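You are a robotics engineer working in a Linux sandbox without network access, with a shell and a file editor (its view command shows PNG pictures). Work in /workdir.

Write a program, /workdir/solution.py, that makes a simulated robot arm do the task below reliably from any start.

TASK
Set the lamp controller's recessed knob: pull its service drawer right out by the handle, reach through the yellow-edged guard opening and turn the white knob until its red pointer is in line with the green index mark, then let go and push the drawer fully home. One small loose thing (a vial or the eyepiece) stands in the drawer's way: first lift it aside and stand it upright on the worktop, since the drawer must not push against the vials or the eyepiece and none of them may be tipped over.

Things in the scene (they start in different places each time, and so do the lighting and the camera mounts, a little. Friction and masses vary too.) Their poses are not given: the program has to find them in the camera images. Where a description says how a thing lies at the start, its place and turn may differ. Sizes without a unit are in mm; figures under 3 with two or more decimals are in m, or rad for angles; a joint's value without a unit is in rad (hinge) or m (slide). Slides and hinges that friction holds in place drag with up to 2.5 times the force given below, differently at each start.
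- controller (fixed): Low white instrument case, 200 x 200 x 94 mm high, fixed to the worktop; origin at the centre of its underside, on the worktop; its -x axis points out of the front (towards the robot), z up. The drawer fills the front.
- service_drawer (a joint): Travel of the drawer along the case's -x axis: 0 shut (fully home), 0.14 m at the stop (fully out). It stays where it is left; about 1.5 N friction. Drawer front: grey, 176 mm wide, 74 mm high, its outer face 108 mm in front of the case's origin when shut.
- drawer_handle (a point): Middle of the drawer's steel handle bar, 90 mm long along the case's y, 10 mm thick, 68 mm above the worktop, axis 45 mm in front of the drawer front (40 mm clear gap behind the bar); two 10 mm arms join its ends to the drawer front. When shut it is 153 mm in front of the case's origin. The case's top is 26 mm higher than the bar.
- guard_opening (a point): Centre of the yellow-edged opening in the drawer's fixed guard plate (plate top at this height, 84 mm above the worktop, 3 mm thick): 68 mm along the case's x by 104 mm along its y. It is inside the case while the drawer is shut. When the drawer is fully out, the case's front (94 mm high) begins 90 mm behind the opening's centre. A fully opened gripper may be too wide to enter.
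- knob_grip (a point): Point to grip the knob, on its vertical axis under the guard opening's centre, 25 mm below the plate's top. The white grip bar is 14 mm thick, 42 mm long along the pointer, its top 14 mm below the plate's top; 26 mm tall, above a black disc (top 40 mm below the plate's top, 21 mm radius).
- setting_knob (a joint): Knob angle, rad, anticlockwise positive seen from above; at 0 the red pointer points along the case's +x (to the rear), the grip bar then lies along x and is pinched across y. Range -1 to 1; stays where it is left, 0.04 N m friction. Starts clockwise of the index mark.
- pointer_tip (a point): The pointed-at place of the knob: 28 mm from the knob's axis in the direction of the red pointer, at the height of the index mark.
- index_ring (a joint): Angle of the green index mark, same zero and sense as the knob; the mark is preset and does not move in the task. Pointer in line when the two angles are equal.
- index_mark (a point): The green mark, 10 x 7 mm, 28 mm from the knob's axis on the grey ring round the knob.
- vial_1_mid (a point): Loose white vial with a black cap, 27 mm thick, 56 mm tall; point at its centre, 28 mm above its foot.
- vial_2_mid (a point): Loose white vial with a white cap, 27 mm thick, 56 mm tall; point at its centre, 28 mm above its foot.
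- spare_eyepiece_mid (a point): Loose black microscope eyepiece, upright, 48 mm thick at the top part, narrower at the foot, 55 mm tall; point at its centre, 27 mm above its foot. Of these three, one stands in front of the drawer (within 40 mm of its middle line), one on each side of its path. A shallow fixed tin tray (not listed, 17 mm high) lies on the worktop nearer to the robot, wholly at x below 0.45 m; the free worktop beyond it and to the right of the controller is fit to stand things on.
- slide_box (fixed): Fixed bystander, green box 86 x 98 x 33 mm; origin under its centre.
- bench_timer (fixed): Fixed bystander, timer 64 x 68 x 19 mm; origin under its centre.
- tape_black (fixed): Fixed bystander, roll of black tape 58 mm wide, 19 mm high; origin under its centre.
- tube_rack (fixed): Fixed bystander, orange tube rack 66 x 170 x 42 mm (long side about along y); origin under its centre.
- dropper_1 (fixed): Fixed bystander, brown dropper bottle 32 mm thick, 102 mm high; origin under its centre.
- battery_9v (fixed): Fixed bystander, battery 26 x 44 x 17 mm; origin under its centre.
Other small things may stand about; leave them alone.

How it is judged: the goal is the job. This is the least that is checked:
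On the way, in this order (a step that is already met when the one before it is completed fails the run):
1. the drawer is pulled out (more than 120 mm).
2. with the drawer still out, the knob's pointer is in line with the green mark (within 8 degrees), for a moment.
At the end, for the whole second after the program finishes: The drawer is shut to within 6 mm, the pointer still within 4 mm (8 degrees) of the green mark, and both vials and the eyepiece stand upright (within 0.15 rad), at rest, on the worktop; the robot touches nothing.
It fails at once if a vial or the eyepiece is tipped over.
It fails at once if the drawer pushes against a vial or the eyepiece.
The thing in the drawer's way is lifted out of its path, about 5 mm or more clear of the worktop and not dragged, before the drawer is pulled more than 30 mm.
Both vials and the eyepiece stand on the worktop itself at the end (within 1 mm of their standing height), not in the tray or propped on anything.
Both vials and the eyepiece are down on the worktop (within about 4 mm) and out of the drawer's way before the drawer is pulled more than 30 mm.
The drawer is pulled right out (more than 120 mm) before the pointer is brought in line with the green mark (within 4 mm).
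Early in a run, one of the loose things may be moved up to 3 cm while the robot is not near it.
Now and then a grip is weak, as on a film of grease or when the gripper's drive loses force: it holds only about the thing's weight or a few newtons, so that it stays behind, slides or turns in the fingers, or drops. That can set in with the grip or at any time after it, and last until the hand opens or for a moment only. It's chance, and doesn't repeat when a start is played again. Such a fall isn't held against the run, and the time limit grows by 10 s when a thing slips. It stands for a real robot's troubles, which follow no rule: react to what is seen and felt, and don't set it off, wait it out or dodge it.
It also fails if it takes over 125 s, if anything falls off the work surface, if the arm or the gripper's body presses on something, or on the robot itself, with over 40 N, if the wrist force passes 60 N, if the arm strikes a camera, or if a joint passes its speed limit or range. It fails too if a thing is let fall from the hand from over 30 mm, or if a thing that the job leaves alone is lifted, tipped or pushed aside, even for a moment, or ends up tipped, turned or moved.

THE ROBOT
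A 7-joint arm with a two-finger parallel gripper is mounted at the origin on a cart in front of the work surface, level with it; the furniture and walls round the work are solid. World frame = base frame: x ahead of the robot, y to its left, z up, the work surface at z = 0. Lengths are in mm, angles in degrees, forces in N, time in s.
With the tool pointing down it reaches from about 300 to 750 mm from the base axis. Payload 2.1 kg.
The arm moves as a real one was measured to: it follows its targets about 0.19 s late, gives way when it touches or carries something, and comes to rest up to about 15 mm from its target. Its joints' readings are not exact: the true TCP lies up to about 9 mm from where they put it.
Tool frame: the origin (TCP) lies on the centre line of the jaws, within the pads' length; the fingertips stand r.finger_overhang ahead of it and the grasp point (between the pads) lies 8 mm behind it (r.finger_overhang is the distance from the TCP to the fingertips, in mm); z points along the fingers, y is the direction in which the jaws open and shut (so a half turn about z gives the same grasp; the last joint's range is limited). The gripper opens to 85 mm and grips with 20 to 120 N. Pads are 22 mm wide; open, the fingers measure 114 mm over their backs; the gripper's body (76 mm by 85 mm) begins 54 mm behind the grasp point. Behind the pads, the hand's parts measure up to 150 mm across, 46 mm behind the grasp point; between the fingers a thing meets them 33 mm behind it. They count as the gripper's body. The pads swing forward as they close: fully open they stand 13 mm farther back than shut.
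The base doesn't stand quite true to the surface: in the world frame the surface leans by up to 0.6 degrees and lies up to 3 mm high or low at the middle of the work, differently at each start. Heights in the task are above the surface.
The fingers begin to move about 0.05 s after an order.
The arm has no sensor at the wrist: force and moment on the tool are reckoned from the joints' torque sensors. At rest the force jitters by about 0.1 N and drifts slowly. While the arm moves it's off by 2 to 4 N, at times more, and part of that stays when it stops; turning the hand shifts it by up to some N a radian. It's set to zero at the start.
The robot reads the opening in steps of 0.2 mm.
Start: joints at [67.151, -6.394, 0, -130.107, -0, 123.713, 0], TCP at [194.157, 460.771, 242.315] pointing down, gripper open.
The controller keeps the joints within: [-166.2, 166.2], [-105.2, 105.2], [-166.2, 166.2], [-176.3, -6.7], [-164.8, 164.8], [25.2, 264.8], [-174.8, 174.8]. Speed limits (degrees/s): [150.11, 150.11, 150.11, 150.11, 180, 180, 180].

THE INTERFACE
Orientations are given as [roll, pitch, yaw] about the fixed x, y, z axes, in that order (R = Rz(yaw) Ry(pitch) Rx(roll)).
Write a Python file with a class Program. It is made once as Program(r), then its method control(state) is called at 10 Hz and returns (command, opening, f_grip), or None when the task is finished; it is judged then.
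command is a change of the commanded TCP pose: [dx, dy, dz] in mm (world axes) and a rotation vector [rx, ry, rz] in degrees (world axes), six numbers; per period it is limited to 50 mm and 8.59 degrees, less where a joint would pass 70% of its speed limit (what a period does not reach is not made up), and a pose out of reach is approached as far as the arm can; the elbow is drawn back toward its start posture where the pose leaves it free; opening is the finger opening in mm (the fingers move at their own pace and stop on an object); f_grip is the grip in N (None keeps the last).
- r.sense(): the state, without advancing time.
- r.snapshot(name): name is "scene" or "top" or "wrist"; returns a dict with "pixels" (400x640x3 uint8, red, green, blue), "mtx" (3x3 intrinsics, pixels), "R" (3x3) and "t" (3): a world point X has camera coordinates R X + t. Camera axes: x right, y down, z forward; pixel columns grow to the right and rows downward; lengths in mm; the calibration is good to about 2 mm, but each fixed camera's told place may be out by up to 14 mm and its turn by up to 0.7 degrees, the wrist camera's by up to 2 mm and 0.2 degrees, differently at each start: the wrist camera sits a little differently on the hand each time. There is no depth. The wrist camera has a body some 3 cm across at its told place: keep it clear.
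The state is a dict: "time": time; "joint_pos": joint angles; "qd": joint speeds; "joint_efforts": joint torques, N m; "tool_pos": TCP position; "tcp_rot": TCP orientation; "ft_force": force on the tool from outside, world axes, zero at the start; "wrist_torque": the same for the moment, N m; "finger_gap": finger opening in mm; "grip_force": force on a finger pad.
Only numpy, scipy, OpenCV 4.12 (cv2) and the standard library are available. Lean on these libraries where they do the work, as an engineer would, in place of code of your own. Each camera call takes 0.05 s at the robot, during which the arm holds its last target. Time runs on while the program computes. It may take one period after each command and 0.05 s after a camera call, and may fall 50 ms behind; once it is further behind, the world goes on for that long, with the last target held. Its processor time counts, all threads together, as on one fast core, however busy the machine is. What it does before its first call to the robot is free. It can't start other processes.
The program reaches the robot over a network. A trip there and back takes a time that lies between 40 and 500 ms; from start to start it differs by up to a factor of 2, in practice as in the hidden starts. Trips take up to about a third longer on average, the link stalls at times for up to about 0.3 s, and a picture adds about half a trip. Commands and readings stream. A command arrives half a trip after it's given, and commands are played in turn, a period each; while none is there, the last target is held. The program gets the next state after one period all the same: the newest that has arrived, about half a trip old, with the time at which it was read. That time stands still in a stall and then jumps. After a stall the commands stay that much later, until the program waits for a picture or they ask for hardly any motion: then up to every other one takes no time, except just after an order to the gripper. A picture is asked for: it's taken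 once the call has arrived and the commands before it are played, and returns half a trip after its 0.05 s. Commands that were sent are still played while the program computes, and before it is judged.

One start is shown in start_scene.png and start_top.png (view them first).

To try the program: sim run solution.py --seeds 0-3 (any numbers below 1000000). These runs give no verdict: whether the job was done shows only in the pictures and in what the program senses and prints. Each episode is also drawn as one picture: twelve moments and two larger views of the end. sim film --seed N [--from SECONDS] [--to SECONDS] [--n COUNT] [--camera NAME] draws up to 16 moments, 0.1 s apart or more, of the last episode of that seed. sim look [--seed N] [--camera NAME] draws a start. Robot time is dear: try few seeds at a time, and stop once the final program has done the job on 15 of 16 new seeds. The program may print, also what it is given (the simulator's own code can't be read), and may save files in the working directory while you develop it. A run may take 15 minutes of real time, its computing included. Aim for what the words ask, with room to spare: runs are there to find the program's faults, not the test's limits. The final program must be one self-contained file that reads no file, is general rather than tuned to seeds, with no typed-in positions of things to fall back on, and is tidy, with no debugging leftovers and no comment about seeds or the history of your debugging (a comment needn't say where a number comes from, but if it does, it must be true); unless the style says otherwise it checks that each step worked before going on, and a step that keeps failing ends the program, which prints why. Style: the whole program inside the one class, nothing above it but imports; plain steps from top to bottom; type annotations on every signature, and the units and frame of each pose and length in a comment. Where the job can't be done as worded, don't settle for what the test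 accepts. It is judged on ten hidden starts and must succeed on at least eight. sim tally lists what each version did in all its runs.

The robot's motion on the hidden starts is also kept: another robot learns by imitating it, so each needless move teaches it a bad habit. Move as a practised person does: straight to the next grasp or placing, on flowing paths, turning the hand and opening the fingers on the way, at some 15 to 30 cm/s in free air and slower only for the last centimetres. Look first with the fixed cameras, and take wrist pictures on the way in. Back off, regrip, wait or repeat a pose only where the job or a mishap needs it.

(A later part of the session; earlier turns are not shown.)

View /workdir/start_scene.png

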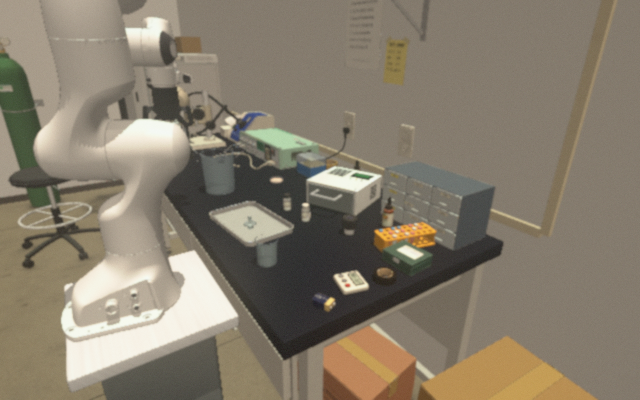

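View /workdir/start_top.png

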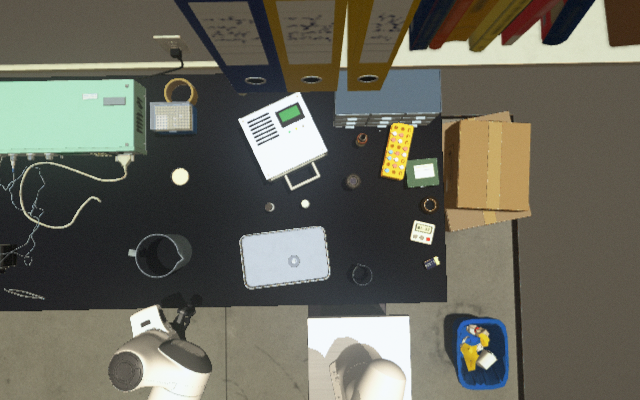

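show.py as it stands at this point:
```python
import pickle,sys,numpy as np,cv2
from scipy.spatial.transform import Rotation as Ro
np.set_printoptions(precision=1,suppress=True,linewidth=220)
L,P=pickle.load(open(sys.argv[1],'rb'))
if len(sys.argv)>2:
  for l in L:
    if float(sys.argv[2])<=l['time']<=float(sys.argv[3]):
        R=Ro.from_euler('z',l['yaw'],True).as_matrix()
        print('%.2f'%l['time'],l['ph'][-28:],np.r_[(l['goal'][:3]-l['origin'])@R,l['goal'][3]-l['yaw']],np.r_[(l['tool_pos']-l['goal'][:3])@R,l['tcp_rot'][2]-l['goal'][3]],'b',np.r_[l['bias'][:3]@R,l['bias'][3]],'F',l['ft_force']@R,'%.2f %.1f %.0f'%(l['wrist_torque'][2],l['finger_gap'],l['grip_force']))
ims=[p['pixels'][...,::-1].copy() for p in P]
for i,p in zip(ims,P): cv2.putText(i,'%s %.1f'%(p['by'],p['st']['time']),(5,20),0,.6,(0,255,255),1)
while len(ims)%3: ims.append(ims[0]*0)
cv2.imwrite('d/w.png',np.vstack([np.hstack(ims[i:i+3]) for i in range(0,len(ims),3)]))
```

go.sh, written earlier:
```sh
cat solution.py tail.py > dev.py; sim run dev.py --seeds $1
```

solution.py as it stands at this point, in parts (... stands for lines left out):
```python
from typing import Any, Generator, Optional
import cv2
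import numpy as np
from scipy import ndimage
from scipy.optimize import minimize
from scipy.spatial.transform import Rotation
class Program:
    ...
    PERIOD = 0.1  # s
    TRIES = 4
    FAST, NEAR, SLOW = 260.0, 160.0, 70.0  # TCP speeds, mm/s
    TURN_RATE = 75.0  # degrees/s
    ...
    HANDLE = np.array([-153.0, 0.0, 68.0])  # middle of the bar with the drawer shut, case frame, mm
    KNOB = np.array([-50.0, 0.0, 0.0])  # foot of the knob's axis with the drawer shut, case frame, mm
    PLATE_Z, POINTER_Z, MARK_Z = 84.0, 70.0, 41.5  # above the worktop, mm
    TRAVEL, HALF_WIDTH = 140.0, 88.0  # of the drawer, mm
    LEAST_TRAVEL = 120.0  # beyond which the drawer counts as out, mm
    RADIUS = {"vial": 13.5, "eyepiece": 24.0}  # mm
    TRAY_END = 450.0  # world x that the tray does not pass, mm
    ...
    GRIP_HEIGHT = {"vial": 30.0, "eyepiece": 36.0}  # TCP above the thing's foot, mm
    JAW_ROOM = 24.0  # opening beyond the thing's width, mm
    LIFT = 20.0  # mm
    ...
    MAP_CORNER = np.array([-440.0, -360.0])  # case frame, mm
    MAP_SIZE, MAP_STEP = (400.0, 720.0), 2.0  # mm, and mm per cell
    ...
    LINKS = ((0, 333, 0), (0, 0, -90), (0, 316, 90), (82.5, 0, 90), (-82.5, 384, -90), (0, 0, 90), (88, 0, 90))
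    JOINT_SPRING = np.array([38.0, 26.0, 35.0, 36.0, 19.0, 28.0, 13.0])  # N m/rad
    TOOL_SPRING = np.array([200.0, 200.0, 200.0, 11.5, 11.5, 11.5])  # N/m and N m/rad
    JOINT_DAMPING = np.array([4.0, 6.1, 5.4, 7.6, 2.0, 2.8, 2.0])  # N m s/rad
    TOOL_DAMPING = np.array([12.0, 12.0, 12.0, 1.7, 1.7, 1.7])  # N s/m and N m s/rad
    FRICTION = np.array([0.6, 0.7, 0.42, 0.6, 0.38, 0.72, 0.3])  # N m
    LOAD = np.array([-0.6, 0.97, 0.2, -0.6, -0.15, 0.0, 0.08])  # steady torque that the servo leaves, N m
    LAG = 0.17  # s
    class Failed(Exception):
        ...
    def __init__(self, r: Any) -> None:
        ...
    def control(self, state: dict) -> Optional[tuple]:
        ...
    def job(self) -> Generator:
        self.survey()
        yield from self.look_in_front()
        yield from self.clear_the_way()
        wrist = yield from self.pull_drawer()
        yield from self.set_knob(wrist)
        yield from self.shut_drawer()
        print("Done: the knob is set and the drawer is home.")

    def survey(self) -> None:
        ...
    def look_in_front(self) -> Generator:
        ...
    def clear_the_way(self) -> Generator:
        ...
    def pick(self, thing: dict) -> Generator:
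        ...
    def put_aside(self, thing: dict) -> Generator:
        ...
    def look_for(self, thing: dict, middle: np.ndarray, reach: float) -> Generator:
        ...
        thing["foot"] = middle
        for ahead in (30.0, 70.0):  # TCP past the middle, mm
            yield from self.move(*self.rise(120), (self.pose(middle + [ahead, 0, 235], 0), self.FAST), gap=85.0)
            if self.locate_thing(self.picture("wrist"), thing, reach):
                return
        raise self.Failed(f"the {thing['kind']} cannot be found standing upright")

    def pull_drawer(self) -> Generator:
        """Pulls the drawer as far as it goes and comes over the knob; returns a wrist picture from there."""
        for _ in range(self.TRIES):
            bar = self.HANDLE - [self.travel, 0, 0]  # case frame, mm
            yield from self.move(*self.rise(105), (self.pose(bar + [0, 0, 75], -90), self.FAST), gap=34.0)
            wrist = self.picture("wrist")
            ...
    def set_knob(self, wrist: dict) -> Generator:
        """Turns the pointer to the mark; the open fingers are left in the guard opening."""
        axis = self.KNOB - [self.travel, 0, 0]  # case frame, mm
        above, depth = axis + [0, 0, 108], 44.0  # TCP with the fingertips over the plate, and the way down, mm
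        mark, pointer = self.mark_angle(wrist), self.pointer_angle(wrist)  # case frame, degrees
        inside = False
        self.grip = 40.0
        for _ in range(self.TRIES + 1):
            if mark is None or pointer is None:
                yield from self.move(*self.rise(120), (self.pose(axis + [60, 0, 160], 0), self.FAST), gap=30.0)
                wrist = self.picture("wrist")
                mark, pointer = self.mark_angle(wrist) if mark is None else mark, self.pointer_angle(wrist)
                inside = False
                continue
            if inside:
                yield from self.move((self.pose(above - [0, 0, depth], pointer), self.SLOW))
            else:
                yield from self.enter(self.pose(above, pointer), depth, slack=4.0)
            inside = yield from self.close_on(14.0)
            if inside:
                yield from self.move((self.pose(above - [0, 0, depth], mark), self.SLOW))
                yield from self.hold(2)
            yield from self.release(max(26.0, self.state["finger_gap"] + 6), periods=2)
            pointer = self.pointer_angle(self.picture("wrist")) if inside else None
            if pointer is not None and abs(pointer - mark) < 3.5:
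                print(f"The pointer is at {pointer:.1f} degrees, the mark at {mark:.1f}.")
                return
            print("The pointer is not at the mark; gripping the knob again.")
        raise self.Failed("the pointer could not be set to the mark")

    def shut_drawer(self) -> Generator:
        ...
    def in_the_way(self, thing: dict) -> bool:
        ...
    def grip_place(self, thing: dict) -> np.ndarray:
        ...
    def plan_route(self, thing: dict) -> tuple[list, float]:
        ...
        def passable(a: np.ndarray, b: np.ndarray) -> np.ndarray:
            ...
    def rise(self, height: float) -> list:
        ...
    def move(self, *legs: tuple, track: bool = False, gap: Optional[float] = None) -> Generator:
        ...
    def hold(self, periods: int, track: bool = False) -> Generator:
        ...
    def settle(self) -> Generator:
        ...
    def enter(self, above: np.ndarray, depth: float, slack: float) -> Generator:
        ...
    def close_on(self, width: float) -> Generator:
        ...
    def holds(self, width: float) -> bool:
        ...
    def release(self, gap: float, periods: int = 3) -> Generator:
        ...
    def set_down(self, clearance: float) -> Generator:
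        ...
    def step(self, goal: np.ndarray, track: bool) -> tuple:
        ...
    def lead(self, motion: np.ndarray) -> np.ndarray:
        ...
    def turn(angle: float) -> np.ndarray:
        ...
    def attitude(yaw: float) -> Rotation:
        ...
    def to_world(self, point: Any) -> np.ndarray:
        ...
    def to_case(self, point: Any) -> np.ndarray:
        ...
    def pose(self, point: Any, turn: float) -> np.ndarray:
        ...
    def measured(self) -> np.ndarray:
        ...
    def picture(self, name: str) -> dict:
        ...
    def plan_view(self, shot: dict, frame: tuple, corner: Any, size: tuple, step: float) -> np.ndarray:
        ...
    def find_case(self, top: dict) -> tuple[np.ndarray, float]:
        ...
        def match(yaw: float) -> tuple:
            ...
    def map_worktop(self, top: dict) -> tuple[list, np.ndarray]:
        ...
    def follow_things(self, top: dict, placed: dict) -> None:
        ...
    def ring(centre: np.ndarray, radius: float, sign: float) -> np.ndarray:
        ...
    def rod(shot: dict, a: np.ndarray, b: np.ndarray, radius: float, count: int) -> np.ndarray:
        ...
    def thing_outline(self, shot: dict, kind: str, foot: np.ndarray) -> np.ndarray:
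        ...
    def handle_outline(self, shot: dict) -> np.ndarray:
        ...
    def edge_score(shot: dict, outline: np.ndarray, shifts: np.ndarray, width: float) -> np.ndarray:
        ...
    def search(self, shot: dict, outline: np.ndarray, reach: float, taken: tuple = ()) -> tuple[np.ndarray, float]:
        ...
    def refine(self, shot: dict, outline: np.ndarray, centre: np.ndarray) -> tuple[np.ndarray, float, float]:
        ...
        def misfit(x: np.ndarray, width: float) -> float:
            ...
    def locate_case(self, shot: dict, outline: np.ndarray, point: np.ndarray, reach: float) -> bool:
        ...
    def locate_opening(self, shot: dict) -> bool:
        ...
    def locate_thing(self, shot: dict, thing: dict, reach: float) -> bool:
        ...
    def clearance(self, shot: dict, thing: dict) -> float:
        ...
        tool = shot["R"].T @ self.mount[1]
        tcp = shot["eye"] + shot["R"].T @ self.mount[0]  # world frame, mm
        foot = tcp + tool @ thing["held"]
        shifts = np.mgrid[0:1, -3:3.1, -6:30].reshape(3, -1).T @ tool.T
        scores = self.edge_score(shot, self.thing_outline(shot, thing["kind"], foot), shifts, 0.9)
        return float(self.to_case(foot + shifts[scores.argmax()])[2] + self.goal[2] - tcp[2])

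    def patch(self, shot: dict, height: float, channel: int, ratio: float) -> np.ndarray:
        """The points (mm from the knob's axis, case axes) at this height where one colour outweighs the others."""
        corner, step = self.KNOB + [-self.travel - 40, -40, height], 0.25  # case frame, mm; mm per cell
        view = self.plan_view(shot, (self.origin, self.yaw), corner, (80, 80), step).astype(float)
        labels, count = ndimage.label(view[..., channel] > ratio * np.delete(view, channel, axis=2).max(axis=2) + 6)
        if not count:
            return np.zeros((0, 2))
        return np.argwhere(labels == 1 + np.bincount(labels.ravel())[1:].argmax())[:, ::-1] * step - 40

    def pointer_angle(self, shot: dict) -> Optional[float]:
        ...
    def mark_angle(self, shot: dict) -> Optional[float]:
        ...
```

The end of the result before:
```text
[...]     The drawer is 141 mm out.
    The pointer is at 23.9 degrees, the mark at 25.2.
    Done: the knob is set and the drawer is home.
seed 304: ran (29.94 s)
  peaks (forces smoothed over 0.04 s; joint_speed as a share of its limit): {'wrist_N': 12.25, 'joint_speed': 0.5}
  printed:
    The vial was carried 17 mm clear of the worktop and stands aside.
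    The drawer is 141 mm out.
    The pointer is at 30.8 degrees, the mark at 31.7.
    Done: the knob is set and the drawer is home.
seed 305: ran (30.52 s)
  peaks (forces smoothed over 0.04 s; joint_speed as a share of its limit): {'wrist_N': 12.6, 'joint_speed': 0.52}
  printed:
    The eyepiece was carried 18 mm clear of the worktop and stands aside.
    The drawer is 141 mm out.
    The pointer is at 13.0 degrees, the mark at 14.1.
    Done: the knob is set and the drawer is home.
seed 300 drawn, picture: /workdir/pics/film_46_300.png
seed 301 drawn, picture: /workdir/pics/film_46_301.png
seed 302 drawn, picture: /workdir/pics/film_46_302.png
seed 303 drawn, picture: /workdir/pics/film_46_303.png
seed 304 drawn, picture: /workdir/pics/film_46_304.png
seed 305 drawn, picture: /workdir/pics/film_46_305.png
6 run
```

```bash
cd /workdir && bash go.sh 301; python3 show.py $(ls -t d/r_*.pkl | head -1)
```

View /workdir/d/w.png

```text
seed 301: ran (26.3 s, 0.12 s of it while the program computed)
  peaks (forces smoothed over 0.04 s; joint_speed as a share of its limit): {'wrist_N': 12.15, 'joint_speed': 0.53}
  printed:
      3.5 search locate_case [17.4  0.8  0. ] 2.30
      3.5 refine [ 0.8 -0.2 -1.5] 0.5 score 2.32
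      3.5 search locate_thing [-7.4  1.2  0. ] 1.47
      3.5 search locate_thing [-3.4  1.4  0. ] 2.14
      3.5 search locate_thing [0.2 0.3 0. ] 2.21
      3.5 yaw 35 [('eyepiece', array([-152. , -138.6])), ('vial', array([-209.4,   19.4])), ('vial', array([-183.8,  143.3]))]
      5.2 search locate_thing [0.4 2.7 0. ] 2.13
      6.9 closed True 25.461 29.58475113962777 [-1.3  0.7  0.6] [ 0.6  0.6 -0.2]
      8.0 foot 18.365917978546108
     10.0 foot 19.361285951979667
     11.6 settled [-348.8 -129.5   30.6] [1.2 0.5 7. ] [-0.3 -0.1  3.6]
     12.1 after [array([-152. , -138.6]), array([-348.8, -129.5]), array([-183.8,  143.3])]
    The vial was carried 19 mm clear of the worktop and stands aside.
     14.5 search locate_case [-1.9  0.8  0. ] 2.10
     14.5 refine [-0.2  0.  -0.8] -1.0 score 2.15
     16.0 closed True 8.073 52.77103900909424 [-1.2 -2.9 -0.2] [ 3.   0.9 -1.6]
     20.2 search locate_case [1.6 0.9 0. ] 2.03
     20.2 refine [-0.8  0.1  2.3] 0.8 score 2.24
    The drawer is 139 mm out.
     20.2 pointer -37.9 mark None travel 139.2
     21.5 pointer -37.8 mark None travel 139.2
     22.4 pointer -37.7 mark None travel 139.2
     23.3 pointer -37.8 mark None travel 139.2
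     24.1 pointer -37.7 mark None travel 139.2
     24.9 pointer -37.6 mark None travel 139.2
    Stopped: the pointer could not be set to the mark.
    d/r_2225051.pkl travel 139.2
seed 301 drawn, picture: /workdir/pics/film_47_301.png
1 run
```

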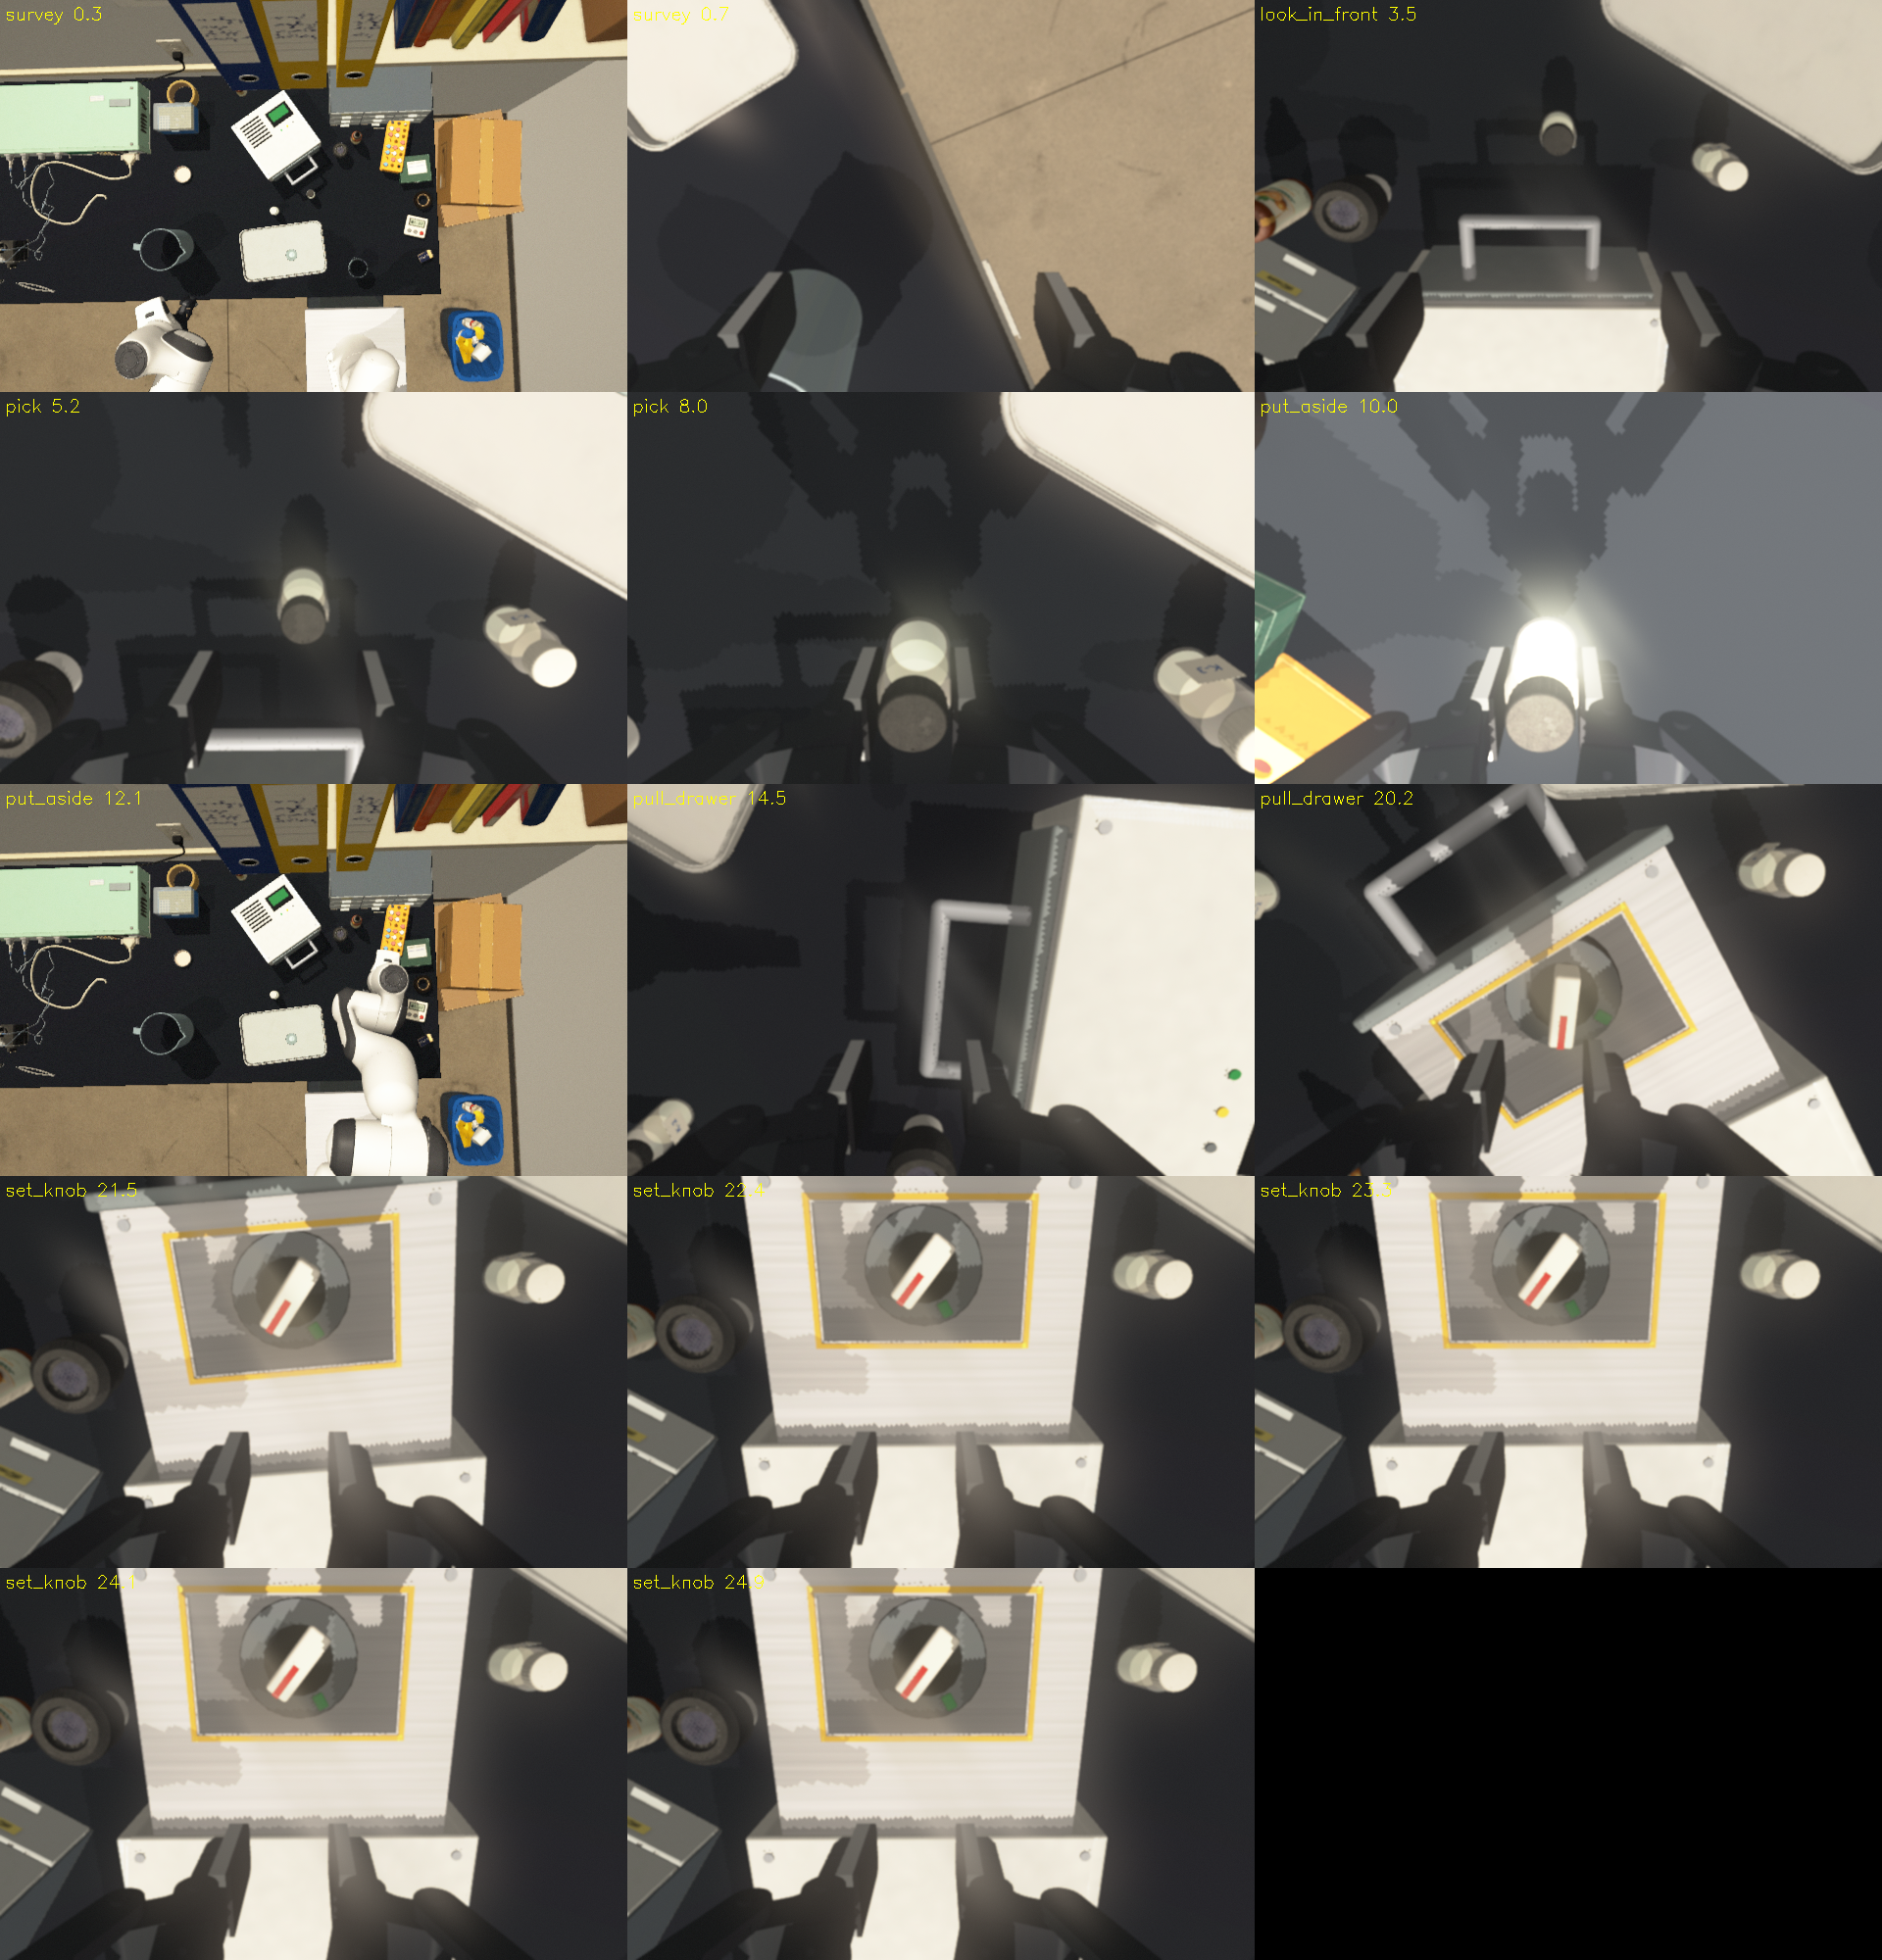

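```bash
cd /workdir && cp solution.py v11.py && python3 - <<'E'
s=open('solution.py').read()
old=s[s.index("    def patch("):]
new='''    def patch(self, shot: dict, height: float, channel: int, radii: tuple) -> np.ndarray:
        """The points (mm from the knob's axis, case axes) where one colour stands out, between radii, at height, mm."""
        corner, step = self.KNOB + [-self.travel - 40, -40, height], 0.25  # case frame, mm; mm per cell
        view = np.log(self.plan_view(shot, (self.origin, self.yaw), corner, (80, 80), step) + 10.0)
        cells = np.dstack(np.indices(view.shape[:2])[::-1]) * step - 40
        within = np.digitize(np.linalg.norm(cells, axis=-1), radii) == 1
        excess = ndimage.gaussian_filter(view[..., channel] - np.delete(view, channel, axis=2).max(axis=2), 2)
        excess = (excess - np.median(excess[within])) * within
        labels, count = ndimage.label(excess > max(0.45 * excess.max(), 0.04))  # glare can leave the colour pale
        if not count:
            return np.zeros((0, 2))
        return cells[labels == 1 + np.bincount(labels.ravel())[1:].argmax()]

    def pointer_angle(self, shot: dict) -> Optional[float]:
        """The direction of the red stripe on the knob, case frame, degrees."""
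        points = self.patch(shot, self.POINTER_Z, 0, (0, 26))
        if not 400 < len(points) < 2200:
            return None
        along = np.linalg.svd(points - points.mean(axis=0), full_matrices=False)[2][0]
        x, y = along * np.sign(along[0])
        return float(np.degrees(np.arctan2(y, x)))

    def mark_angle(self, shot: dict) -> Optional[float]:
        """The direction of the green mark from the knob's axis, case frame, degrees."""
        points = self.patch(shot, self.MARK_Z, 1, (20, 36))
        if not 800 < len(points) < 2200:
            return None
        x, y = points.mean(axis=0)
        return float(np.degrees(np.arctan2(y, x)))
'''
s=s.replace(old,new)
old='''        for _ in range(self.TRIES + 1):
            if mark is None or pointer is None:
                yield from self.move(*self.rise(120), (self.pose(axis + [60, 0, 160], 0), self.FAST), gap=30.0)
'''
new='''        for aside in (0.0, 45.0, -45.0, 20.0, -20.0):  # each try that needs another look takes it from a new place, mm
            if mark is None or pointer is None:
                yield from self.move(*self.rise(120), (self.pose(axis + [45, aside, 160], 0), self.FAST), gap=30.0)
'''
assert old in s
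s=s.replace(old,new)
open('solution.py','w').write(s)
E
awk 'length>120' solution.py
cat > an12.py <<'E'
import pickle,glob,numpy as np,cv2,sys,time
import solution,v11
def shot(p):
    s=dict(p); s['eye']=-s['R'].T@s['t']; s['tones']=cv2.GaussianBlur(np.sqrt(s['pixels'].astype(np.float32)),(0,0),.7); return s
def mk(B):
    class Q(B):
        def __init__(s): pass
        def patch(s,*a):
            o=super().patch(*a); s.n=len(o); return o
    return Q()
f1=lambda v:'  -  ' if v is None else '%5.1f'%v
for f in sorted(glob.glob('d/r_*.pkl')):
    L,P=pickle.load(open(f,'rb'))
    for p in P:
        if p['by'] not in('pull_drawer','set_knob'): continue
        q,o=mk(solution.Program),mk(v11.Program); s=shot(p)
        q.origin,q.yaw,q.travel=p['origin'].copy(),p['yaw'],p['travel']
        if p['by']=='pull_drawer' and not q.locate_opening(s): continue
        o.origin,o.yaw,o.travel=q.origin,q.yaw,q.travel
        out=[f[2:-4],p['by'][:4],'old',f1(o.pointer_angle(s)),f1(o.mark_angle(s))]
        for hz in (0,.35,.6):
            h=dict(s,pixels=((1-hz)*s['pixels']+hz*np.array([200,190,180])+np.random.randn(400,640,3)*2*(hz>0)).clip(0,255).astype(np.uint8))
            a=q.pointer_angle(h); n=q.n; b=q.mark_angle(h); out+=['|',f1(a),'%4d'%n,f1(b),'%4d'%q.n]
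        print(*out)
E
python3 an12.py
```

```text
r_2195737 set_ old -33.6  38.6 | -33.7  950  38.6 1166 | -33.4 1015  38.5 1079 | -33.7 1043  38.5 1049
r_2195737 set_ old -33.7  39.1 | -33.7  961  39.1 1163 | -33.7 1039  39.0 1069 | -33.7 1073  38.9 1053
r_2195737 set_ old -33.9  36.0 | -33.7 1017  36.1 1111 | -33.8 1086  36.0 1035 | -33.8 1104  36.1  986
r_2199964 pull old -37.7  17.2 | -37.8 1038  17.2 1115 | -37.7 1086  17.1 1082 | -37.8 1100  17.3  976
r_2199964 set_ old  16.6   -   |  16.7 1031   -      0 |  16.6 1078   -      0 |  16.7 1097   -      0
r_2199980 pull old -24.0  13.0 | -24.1 1014  13.0 1236 | -24.1 1056  12.9 1134 | -24.4 1063  12.9 1044
r_2199980 set_ old  11.7   -   |  11.8 1033   -   4659 |  11.7 1098   -      0 |  11.7 1099   -      0
r_2200017 pull old -37.1  22.4 | -37.1  958  22.5 1146 | -37.1 1058  22.1 1028 | -37.1 1097  21.8  951
r_2200017 set_ old  21.1   -   |  21.0 1032   -    115 |  21.0 1079   -      0 |  21.0 1100   -      0
r_2200082 pull old -19.0  40.8 | -18.9 1014  40.8 1122 | -18.9 1044  40.8 1029 | -18.9 1053  40.9  959
r_2200082 set_ old  39.9   -   |  39.7 1059   -    191 |  39.6 1102   -      0 |  39.7 1092   -      0
r_2208582 pull old -18.7  16.2 | -18.8  979  16.2 1169 | -18.6 1065  16.2 1109 | -18.4 1060  16.2 1049
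r_2208582 set_ old  -8.0   -   |  -7.9 1060   -    228 |  -8.0 1103   -    179 |  -7.8 1116   -    170
r_2208582 set_ old  15.1   -   |  15.1 1011   -   3399 |  15.1 1059   -      0 |  15.1 1070   -      0
r_2208686 pull old -31.2  40.0 | -31.1 1081  39.9 1142 | -31.2 1104  39.9  972 | -31.1 1114  40.3  833
r_2208686 set_ old  15.8   -   |  15.8 1110   -    230 |  15.8 1144   -    219 |  15.8 1145   -    222
r_2208686 set_ old  38.8   -   |  38.8 1083   -      0 |  38.8 1120   -      0 |  38.9 1133   -      0
r_2215469 pull old -26.7  36.7 | -26.6  982  36.8 1169 | -26.6 1009  36.8 1136 | -26.7 1020  36.7 1138
r_2220380 pull old -35.8  32.0 | -35.7  916  32.0 1155 | -35.7  945  31.9 1095 | -35.7  971  31.9 1079
r_2222166 pull old -35.8  31.9 | -35.8  924  31.9 1153 | -35.7  960  31.9 1089 | -35.8  987  31.9 1059
r_2222166 set_ old  31.0   -   |  31.0 1037   -      0 |  30.9 1070   -      0 |  31.0 1093   -      0
r_2225051 pull old -37.9   -   | -37.8  985  27.7 1069 | -37.7 1021  27.6 1030 | -37.8 1030  27.5  918
r_2225051 set_ old -37.8   -   | -37.8 1101  25.7  876 | -37.8 1116  25.6  877 | -37.7 1116   -    515
r_2225051 set_ old -37.7   -   | -37.8  918  24.4  968 | -37.7  962  24.3  958 | -37.8  971  24.3  925
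r_2225051 set_ old -37.8   -   | -37.8  913  24.4  974 | -37.9  970  24.3  970 | -37.8  978  24.5  952
r_2225051 set_ old -37.7   -   | -37.8  902  24.3  981 | -37.7  949  24.3  974 | -37.8  959  24.3  957
r_2225051 set_ old -37.6   -   | -37.6  896  24.2  986 | -37.8  947  24.3  949 | -37.7  954  24.2  949
```

```bash
cd /workdir && sed "s/if p\['by'\]=='pull_drawer' and not q.locate_opening(s): continue/if not q.locate_opening(s): continue/" an12.py > an13.py && python3 an13.py | grep -E '2195737|2225051|2222166' | cut -c1-56
```

```text
r_2195737 set_ old -33.4  37.2 | -33.5  947  37.2 1164 |
r_2195737 set_ old -33.2  37.4 | -33.3  957  37.5 1166 |
r_2195737 set_ old -33.7  37.0 | -33.5 1022  37.0 1109 |
r_2222166 pull old -35.8  31.9 | -35.8  924  31.9 1153 |
r_2222166 set_ old  30.9   -   |  30.9 1068   -      0 |
r_2225051 pull old -37.9   -   | -37.8  985  27.7 1069 |
r_2225051 set_ old -37.6   -   | -37.7 1093  28.6  875 |
r_2225051 set_ old -37.6   -   | -37.6  909  27.9  969 |
r_2225051 set_ old -37.5   -   | -37.6  913  28.0  974 |
r_2225051 set_ old -37.7   -   | -37.7  893  28.0  977 |
r_2225051 set_ old -37.6   -   | -37.5  891  27.9  988 |
```

```bash
cd /workdir && python3 - <<'E'
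s=open('solution.py').read()
old=s[s.index("        axis = self.KNOB - [self.travel, 0, 0]  # case frame, mm\n        above, depth"):s.index("            if inside:\n                yield from self.move((self.pose(above - [0, 0, depth], pointer)")]
new='''        mark, pointer = self.mark_angle(wrist), self.pointer_angle(wrist)  # case frame, degrees
        inside = False
        self.grip = 40.0
        for aside in (0.0, 45.0, -45.0, 20.0, -20.0):  # each try that needs another look takes it from a new place, mm
            axis = self.KNOB - [self.travel, 0, 0]  # case frame, mm
            above, depth = axis + [0, 0, 108], 44.0  # TCP with the fingertips over the plate, and the way down, mm
            if mark is None or pointer is None:
                yield from self.move(*self.rise(120), (self.pose(axis + [45, aside, 160], 0), self.FAST), gap=30.0)
                wrist, inside = self.picture("wrist"), False
                if self.locate_opening(wrist):
                    mark, pointer = self.mark_angle(wrist) if mark is None else mark, self.pointer_angle(wrist)
                continue
'''
s=s.replace(old,new)
open('solution.py','w').write(s)
E
awk 'length>120' solution.py; python3 -m pyflakes solution.py
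cat > blind.py <<'E'

B2=Program
class Program(B2):
    cnt=0
    def mark_angle(s,w):
        s.cnt+=1
        return None if s.cnt<=4 else super().mark_angle(w)
E
cat solution.py tail.py blind.py > dev.py; sim run dev.py --seeds 301 | tail -22
```

```text
     14.5 refine [-0.2 -0.  -0.9] -1.0 score 2.15
     16.0 closed True 8.073 52.80768156051636 [-1.2 -2.9 -0.2] [ 3.   0.9 -1.4]
     20.2 search locate_case [1.6 0.9 0. ] 2.01
     20.2 refine [-0.8  0.1  2.4] 0.9 score 2.24
    The drawer is 139 mm out.
     20.2 pointer -37.9 mark None travel 139.2
     21.4 search locate_case [ 1.9 -0.8  0. ] 2.72
     21.4 refine [-0.1 -0.  -0.3] -0.1 score 2.73
     21.4 pointer -37.7 mark None travel 138.2
     22.4 search locate_case [2.6 0.2 0. ] 2.73
     22.4 refine [-0.2  0.   0.6] -0.0 score 2.74
     22.4 pointer -37.5 mark 27.769336786567905 travel 137.7
     24.5 closed True 12.834 45.099488496780396 [0.5 1.2 1. ] [0.9 2.8 5.3]
     26.6 pointer 26.9 mark None travel 137.7
    The pointer is at 26.9 degrees, the mark at 27.8.
     30.0 settled [-167.9   -3.4   66.9] [-13.9  -3.4  -1.1] [-5.9 -1.1  0.2]
    Done: the knob is set and the drawer is home.
     30.9 END
     32.1 search job [-0.4  0.8  0. ] 2.33
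    d/r_2226626.pkl travel 0.0
seed 301 drawn, picture: /workdir/pics/film_48_301.png
1 run
```

```bash
cd /workdir && md5sum solution.py; sim run solution.py --seeds 400-405 | grep -v drawn
```

```text
86fc39b785bf2aadb4e0588e44bb361d  solution.py
seed 400: ran (28.53 s)
  peaks (forces smoothed over 0.04 s; joint_speed as a share of its limit): {'wrist_N': 11.54, 'joint_speed': 0.53}
  printed:
    The vial was carried 18 mm clear of the worktop and stands aside.
    The drawer is 140 mm out.
    The pointer is at 17.9 degrees, the mark at 18.7.
    Done: the knob is set and the drawer is home.
seed 401: ran (29.17 s, 0.13 s of it while the program computed)
  peaks (forces smoothed over 0.04 s; joint_speed as a share of its limit): {'wrist_N': 13.26, 'joint_speed': 0.53}
  printed:
    The eyepiece was carried 18 mm clear of the worktop and stands aside.
    The drawer is 141 mm out.
    The pointer is at 13.0 degrees, the mark at 14.5.
    Done: the knob is set and the drawer is home.
seed 402: ran (31.66 s)
  peaks (forces smoothed over 0.04 s; joint_speed as a share of its limit): {'wrist_N': 11.27, 'joint_speed': 0.53}
  printed:
    The eyepiece was carried 18 mm clear of the worktop and stands aside.
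    The drawer is 140 mm out.
    The pointer is at 10.2 degrees, the mark at 11.2.
    Done: the knob is set and the drawer is home.
seed 403: ran (31.06 s, 0.06 s of it while the program computed)
  peaks (forces smoothed over 0.04 s; joint_speed as a share of its limit): {'wrist_N': 9.1, 'joint_speed': 0.5}
  printed:
    The vial was carried 19 mm clear of the worktop and stands aside.
    The drawer is 141 mm out.
    The pointer is at 25.8 degrees, the mark at 26.8.
    Done: the knob is set and the drawer is home.
seed 404: ran (28.55 s, 0.07 s of it while the program computed)
  peaks (forces smoothed over 0.04 s; joint_speed as a share of its limit): {'wrist_N': 12.72, 'joint_speed': 0.5}
  printed:
    The eyepiece was carried 19 mm clear of the worktop and stands aside.
    The drawer is 142 mm out.
    The pointer is at 21.4 degrees, the mark at 22.5.
    Done: the knob is set and the drawer is home.
seed 405: ran (31.57 s, 0.13 s of it while the program computed)
  peaks (forces smoothed over 0.04 s; joint_speed as a share of its limit): {'wrist_N': 11.59, 'joint_speed': 0.38}
  printed:
    The eyepiece was carried 15 mm clear of the worktop and stands aside.
    The drawer is 139 mm out.
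    The pointer is at 35.7 degrees, the mark at 36.9.
    Done: the knob is set and the drawer is home.
6 run
```

```bash
cd /workdir && sim run solution.py --seeds 406-410 | grep -v drawn
```

```text
seed 406: ran (30.82 s, 0.05 s of it while the program computed)
  peaks (forces smoothed over 0.04 s; joint_speed as a share of its limit): {'wrist_N': 11.73, 'joint_speed': 0.51}
  printed:
    The vial was carried 18 mm clear of the worktop and stands aside.
    The drawer is 141 mm out.
    The pointer is at 25.8 degrees, the mark at 26.9.
    Done: the knob is set and the drawer is home.
seed 407: ran (29.24 s, 0.17 s of it while the program computed)
  peaks (forces smoothed over 0.04 s; joint_speed as a share of its limit): {'wrist_N': 13.73, 'joint_speed': 0.51}
  printed:
    The eyepiece was carried 19 mm clear of the worktop and stands aside.
    The drawer is 141 mm out.
    The pointer is at 27.4 degrees, the mark at 28.5.
    Done: the knob is set and the drawer is home.
seed 408: ran (28.37 s, 0.05 s of it while the program computed)
  peaks (forces smoothed over 0.04 s; joint_speed as a share of its limit): {'wrist_N': 14.7, 'joint_speed': 0.53}
  printed:
    The eyepiece was carried 17 mm clear of the worktop and stands aside.
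    The drawer is 139 mm out.
    The pointer is at 11.5 degrees, the mark at 12.7.
    Done: the knob is set and the drawer is home.
seed 409: ran (30.56 s, 0.11 s of it while the program computed)
  peaks (forces smoothed over 0.04 s; joint_speed as a share of its limit): {'wrist_N': 13.12, 'joint_speed': 0.51}
  printed:
    The vial was carried 17 mm clear of the worktop and stands aside.
    The drawer is 139 mm out.
    The pointer is at 16.4 degrees, the mark at 17.3.
    Done: the knob is set and the drawer is home.
seed 410: ran (31.88 s, 0.05 s of it while the program computed)
  peaks (forces smoothed over 0.04 s; joint_speed as a share of its limit): {'wrist_N': 10.51, 'joint_speed': 0.49}
  printed:
    The vial was carried 18 mm clear of the worktop and stands aside.
    The drawer is 140 mm out.
    The pointer is at 19.9 degrees, the mark at 21.1.
    Done: the knob is set and the drawer is home.
5 run
```

```bash
cd /workdir && sim run solution.py --seeds 411-415 | grep -v drawn; sim tally | tail -30
python3 - <<'E'
import glob,cv2,numpy as np,os
T=[]
for s in range(400,416):
    f=max(glob.glob(f'pics/film_*_{s}.png'),key=os.path.getmtime); im=cv2.imread(f)
    a=cv2.resize(im[770:1000,740:1020],None,fx=1.3,fy=1.3); b=cv2.resize(im[520:620,1000:1110],(329,a.shape[0]),interpolation=cv2.INTER_CUBIC)
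    t=np.hstack([a,b]); cv2.putText(t,str(s),(5,20),0,.7,(0,255,255),2); T.append(t)
T+= [T[0]*0]*2
cv2.imwrite('d/ends.png',np.vstack([np.hstack(T[i:i+3]) for i in range(0,18,3)]))
E
```

View /workdir/d/ends.png

```text
seed 411: ran (28.3 s)
  peaks (forces smoothed over 0.04 s; joint_speed as a share of its limit): {'wrist_N': 12.05, 'joint_speed': 0.49}
  printed:
    The vial was carried 16 mm clear of the worktop and stands aside.
    The drawer is 139 mm out.
    The pointer is at 22.7 degrees, the mark at 23.8.
    Done: the knob is set and the drawer is home.
seed 412: ran (29.91 s)
  peaks (forces smoothed over 0.04 s; joint_speed as a share of its limit): {'wrist_N': 13.03, 'joint_speed': 0.53}
  printed:
    The eyepiece was carried 19 mm clear of the worktop and stands aside.
    The drawer is 140 mm out.
    The pointer is at 32.2 degrees, the mark at 33.7.
    Done: the knob is set and the drawer is home.
seed 413: ran (30.74 s)
  peaks (forces smoothed over 0.04 s; joint_speed as a share of its limit): {'wrist_N': 12.8, 'joint_speed': 0.49}
  printed:
    The vial was carried 17 mm clear of the worktop and stands aside.
    The drawer is 140 mm out.
    The pointer is at 28.8 degrees, the mark at 30.0.
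    Done: the knob is set and the drawer is home.
seed 414: ran (30.7 s, 0.19 s of it while the program computed)
  peaks (forces smoothed over 0.04 s; joint_speed as a share of its limit): {'wrist_N': 12.15, 'joint_speed': 0.52}
  printed:
    The vial was carried 18 mm clear of the worktop and stands aside.
    The drawer is 140 mm out.
    The pointer is at 10.3 degrees, the mark at 11.5.
    Done: the knob is set and the drawer is home.
seed 415: ran (31.22 s, 0.11 s of it while the program computed)
  peaks (forces smoothed over 0.04 s; joint_speed as a share of its limit): {'wrist_N': 12.4, 'joint_speed': 0.5}
  printed:
    The vial was carried 17 mm clear of the worktop and stands aside.
    The drawer is 141 mm out.
    The pointer is at 32.8 degrees, the mark at 34.1.
    Done: the knob is set and the drawer is home.
5 run
versions 1-4: 6 runs
version 5, dev.py: 1 runs, on seeds 5; peak wrist force 8 N, highest fall 0 mm, largest shift of a thing to be left alone 0 mm
version 6, dev.py: 4 runs, on seeds 6-9; peak wrist force 13 N, highest fall 0 mm, largest shift of a thing to be left alone 0 mm
version 7, dev.py: 2 runs, on seeds 41-42; peak wrist force 2 N, highest fall 0 mm, largest shift of a thing to be left alone 1 mm
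version 8, dev.py: 2 runs, on seeds 41-42; peak wrist force 15 N, highest fall 15 mm, largest shift of a thing to be left alone 1 mm
version 9, solution.py: 16 runs, on seeds 100-115; peak wrist force 20 N, highest fall 0 mm, largest shift of a thing to be left alone 1 mm
version 10, dev.py: 1 runs, on seeds 111; peak wrist force 20 N, highest fall 0 mm, largest shift of a thing to be left alone 0 mm
version 11, solution.py: 6 runs, on seeds 111,200-204; peak wrist force 17 N, highest fall 0 mm, largest shift of a thing to be left alone 1 mm
version 12, dev.py: 1 runs, on seeds 203; peak wrist force 11 N, highest fall 0 mm, largest shift of a thing to be left alone 0 mm
version 13, dev.py: 2 runs, on seeds 203,301; peak wrist force 12 N, highest fall 0 mm, largest shift of a thing to be left alone 0 mm
version 14, solution.py: 6 runs, on seeds 300-305; peak wrist force 13 N, highest fall 0 mm, largest shift of a thing to be left alone 1 mm
version 15, dev.py: 1 runs, on seeds 301; peak wrist force 12 N, highest fall 0 mm, largest shift of a thing to be left alone 0 mm
version 16, solution.py as it stands: 16 runs, on seeds 400-415; peak wrist force 15 N, highest fall 0 mm, largest shift of a thing to be left alone 1 mm
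```

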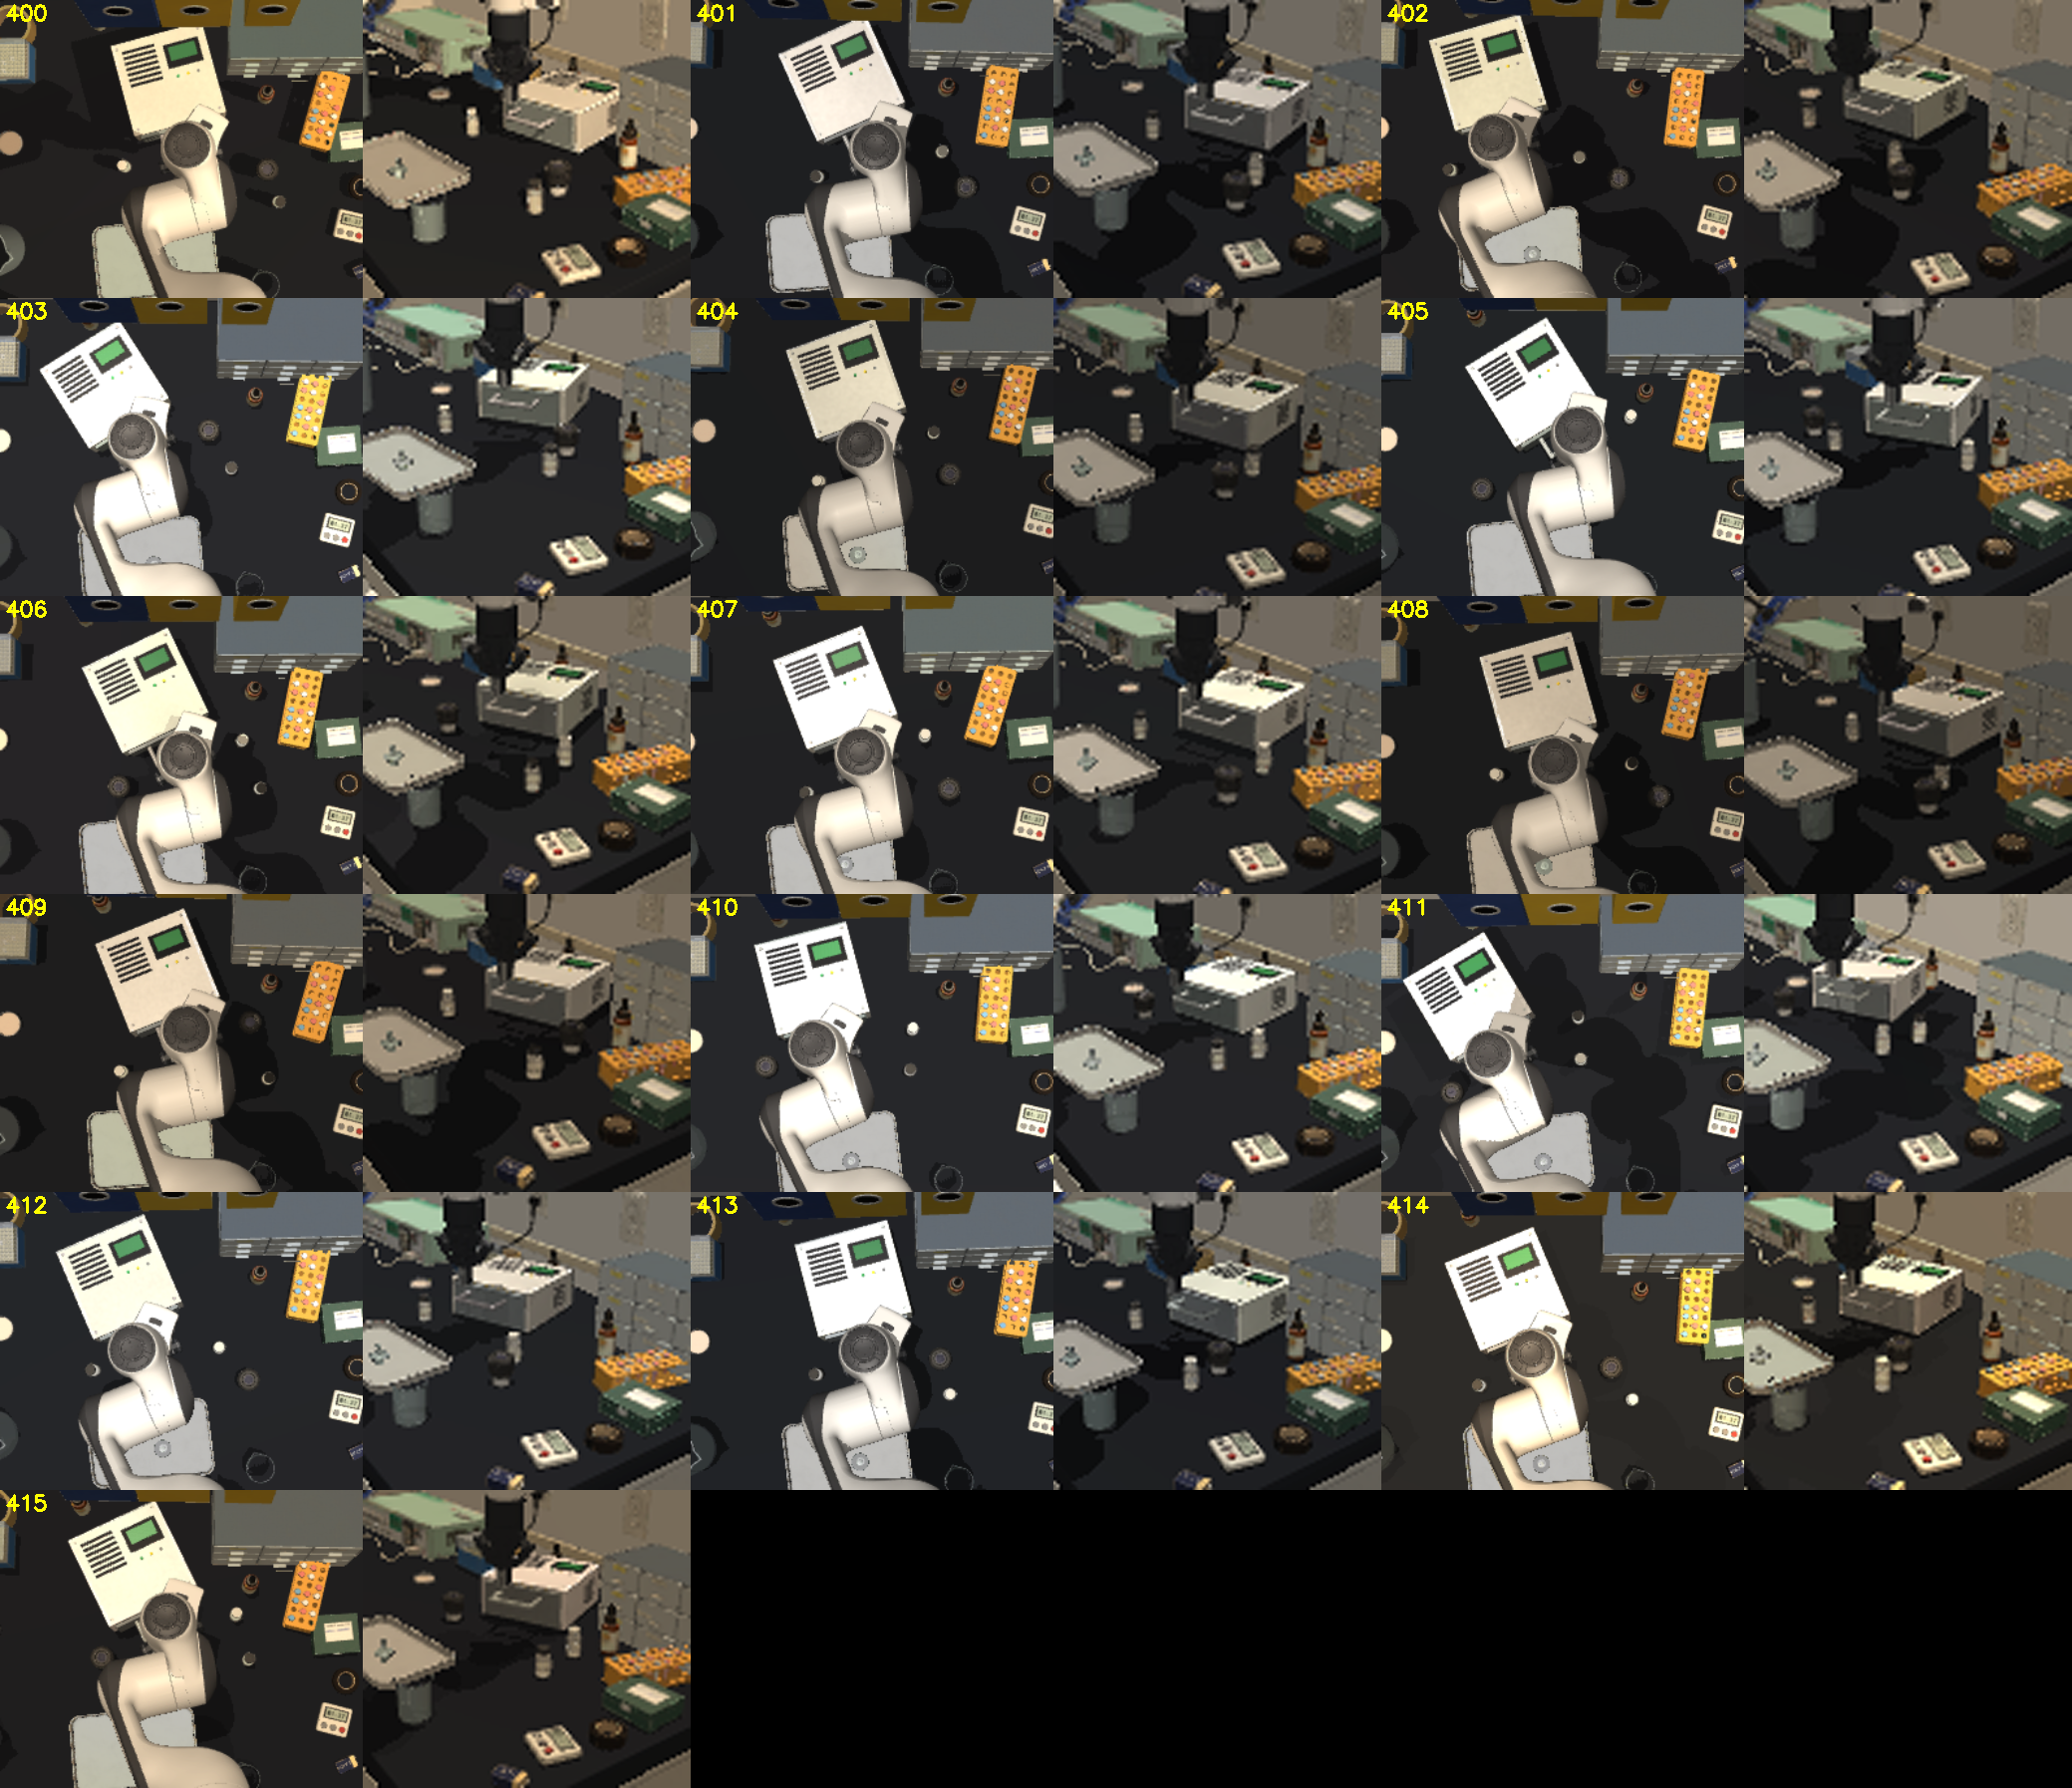

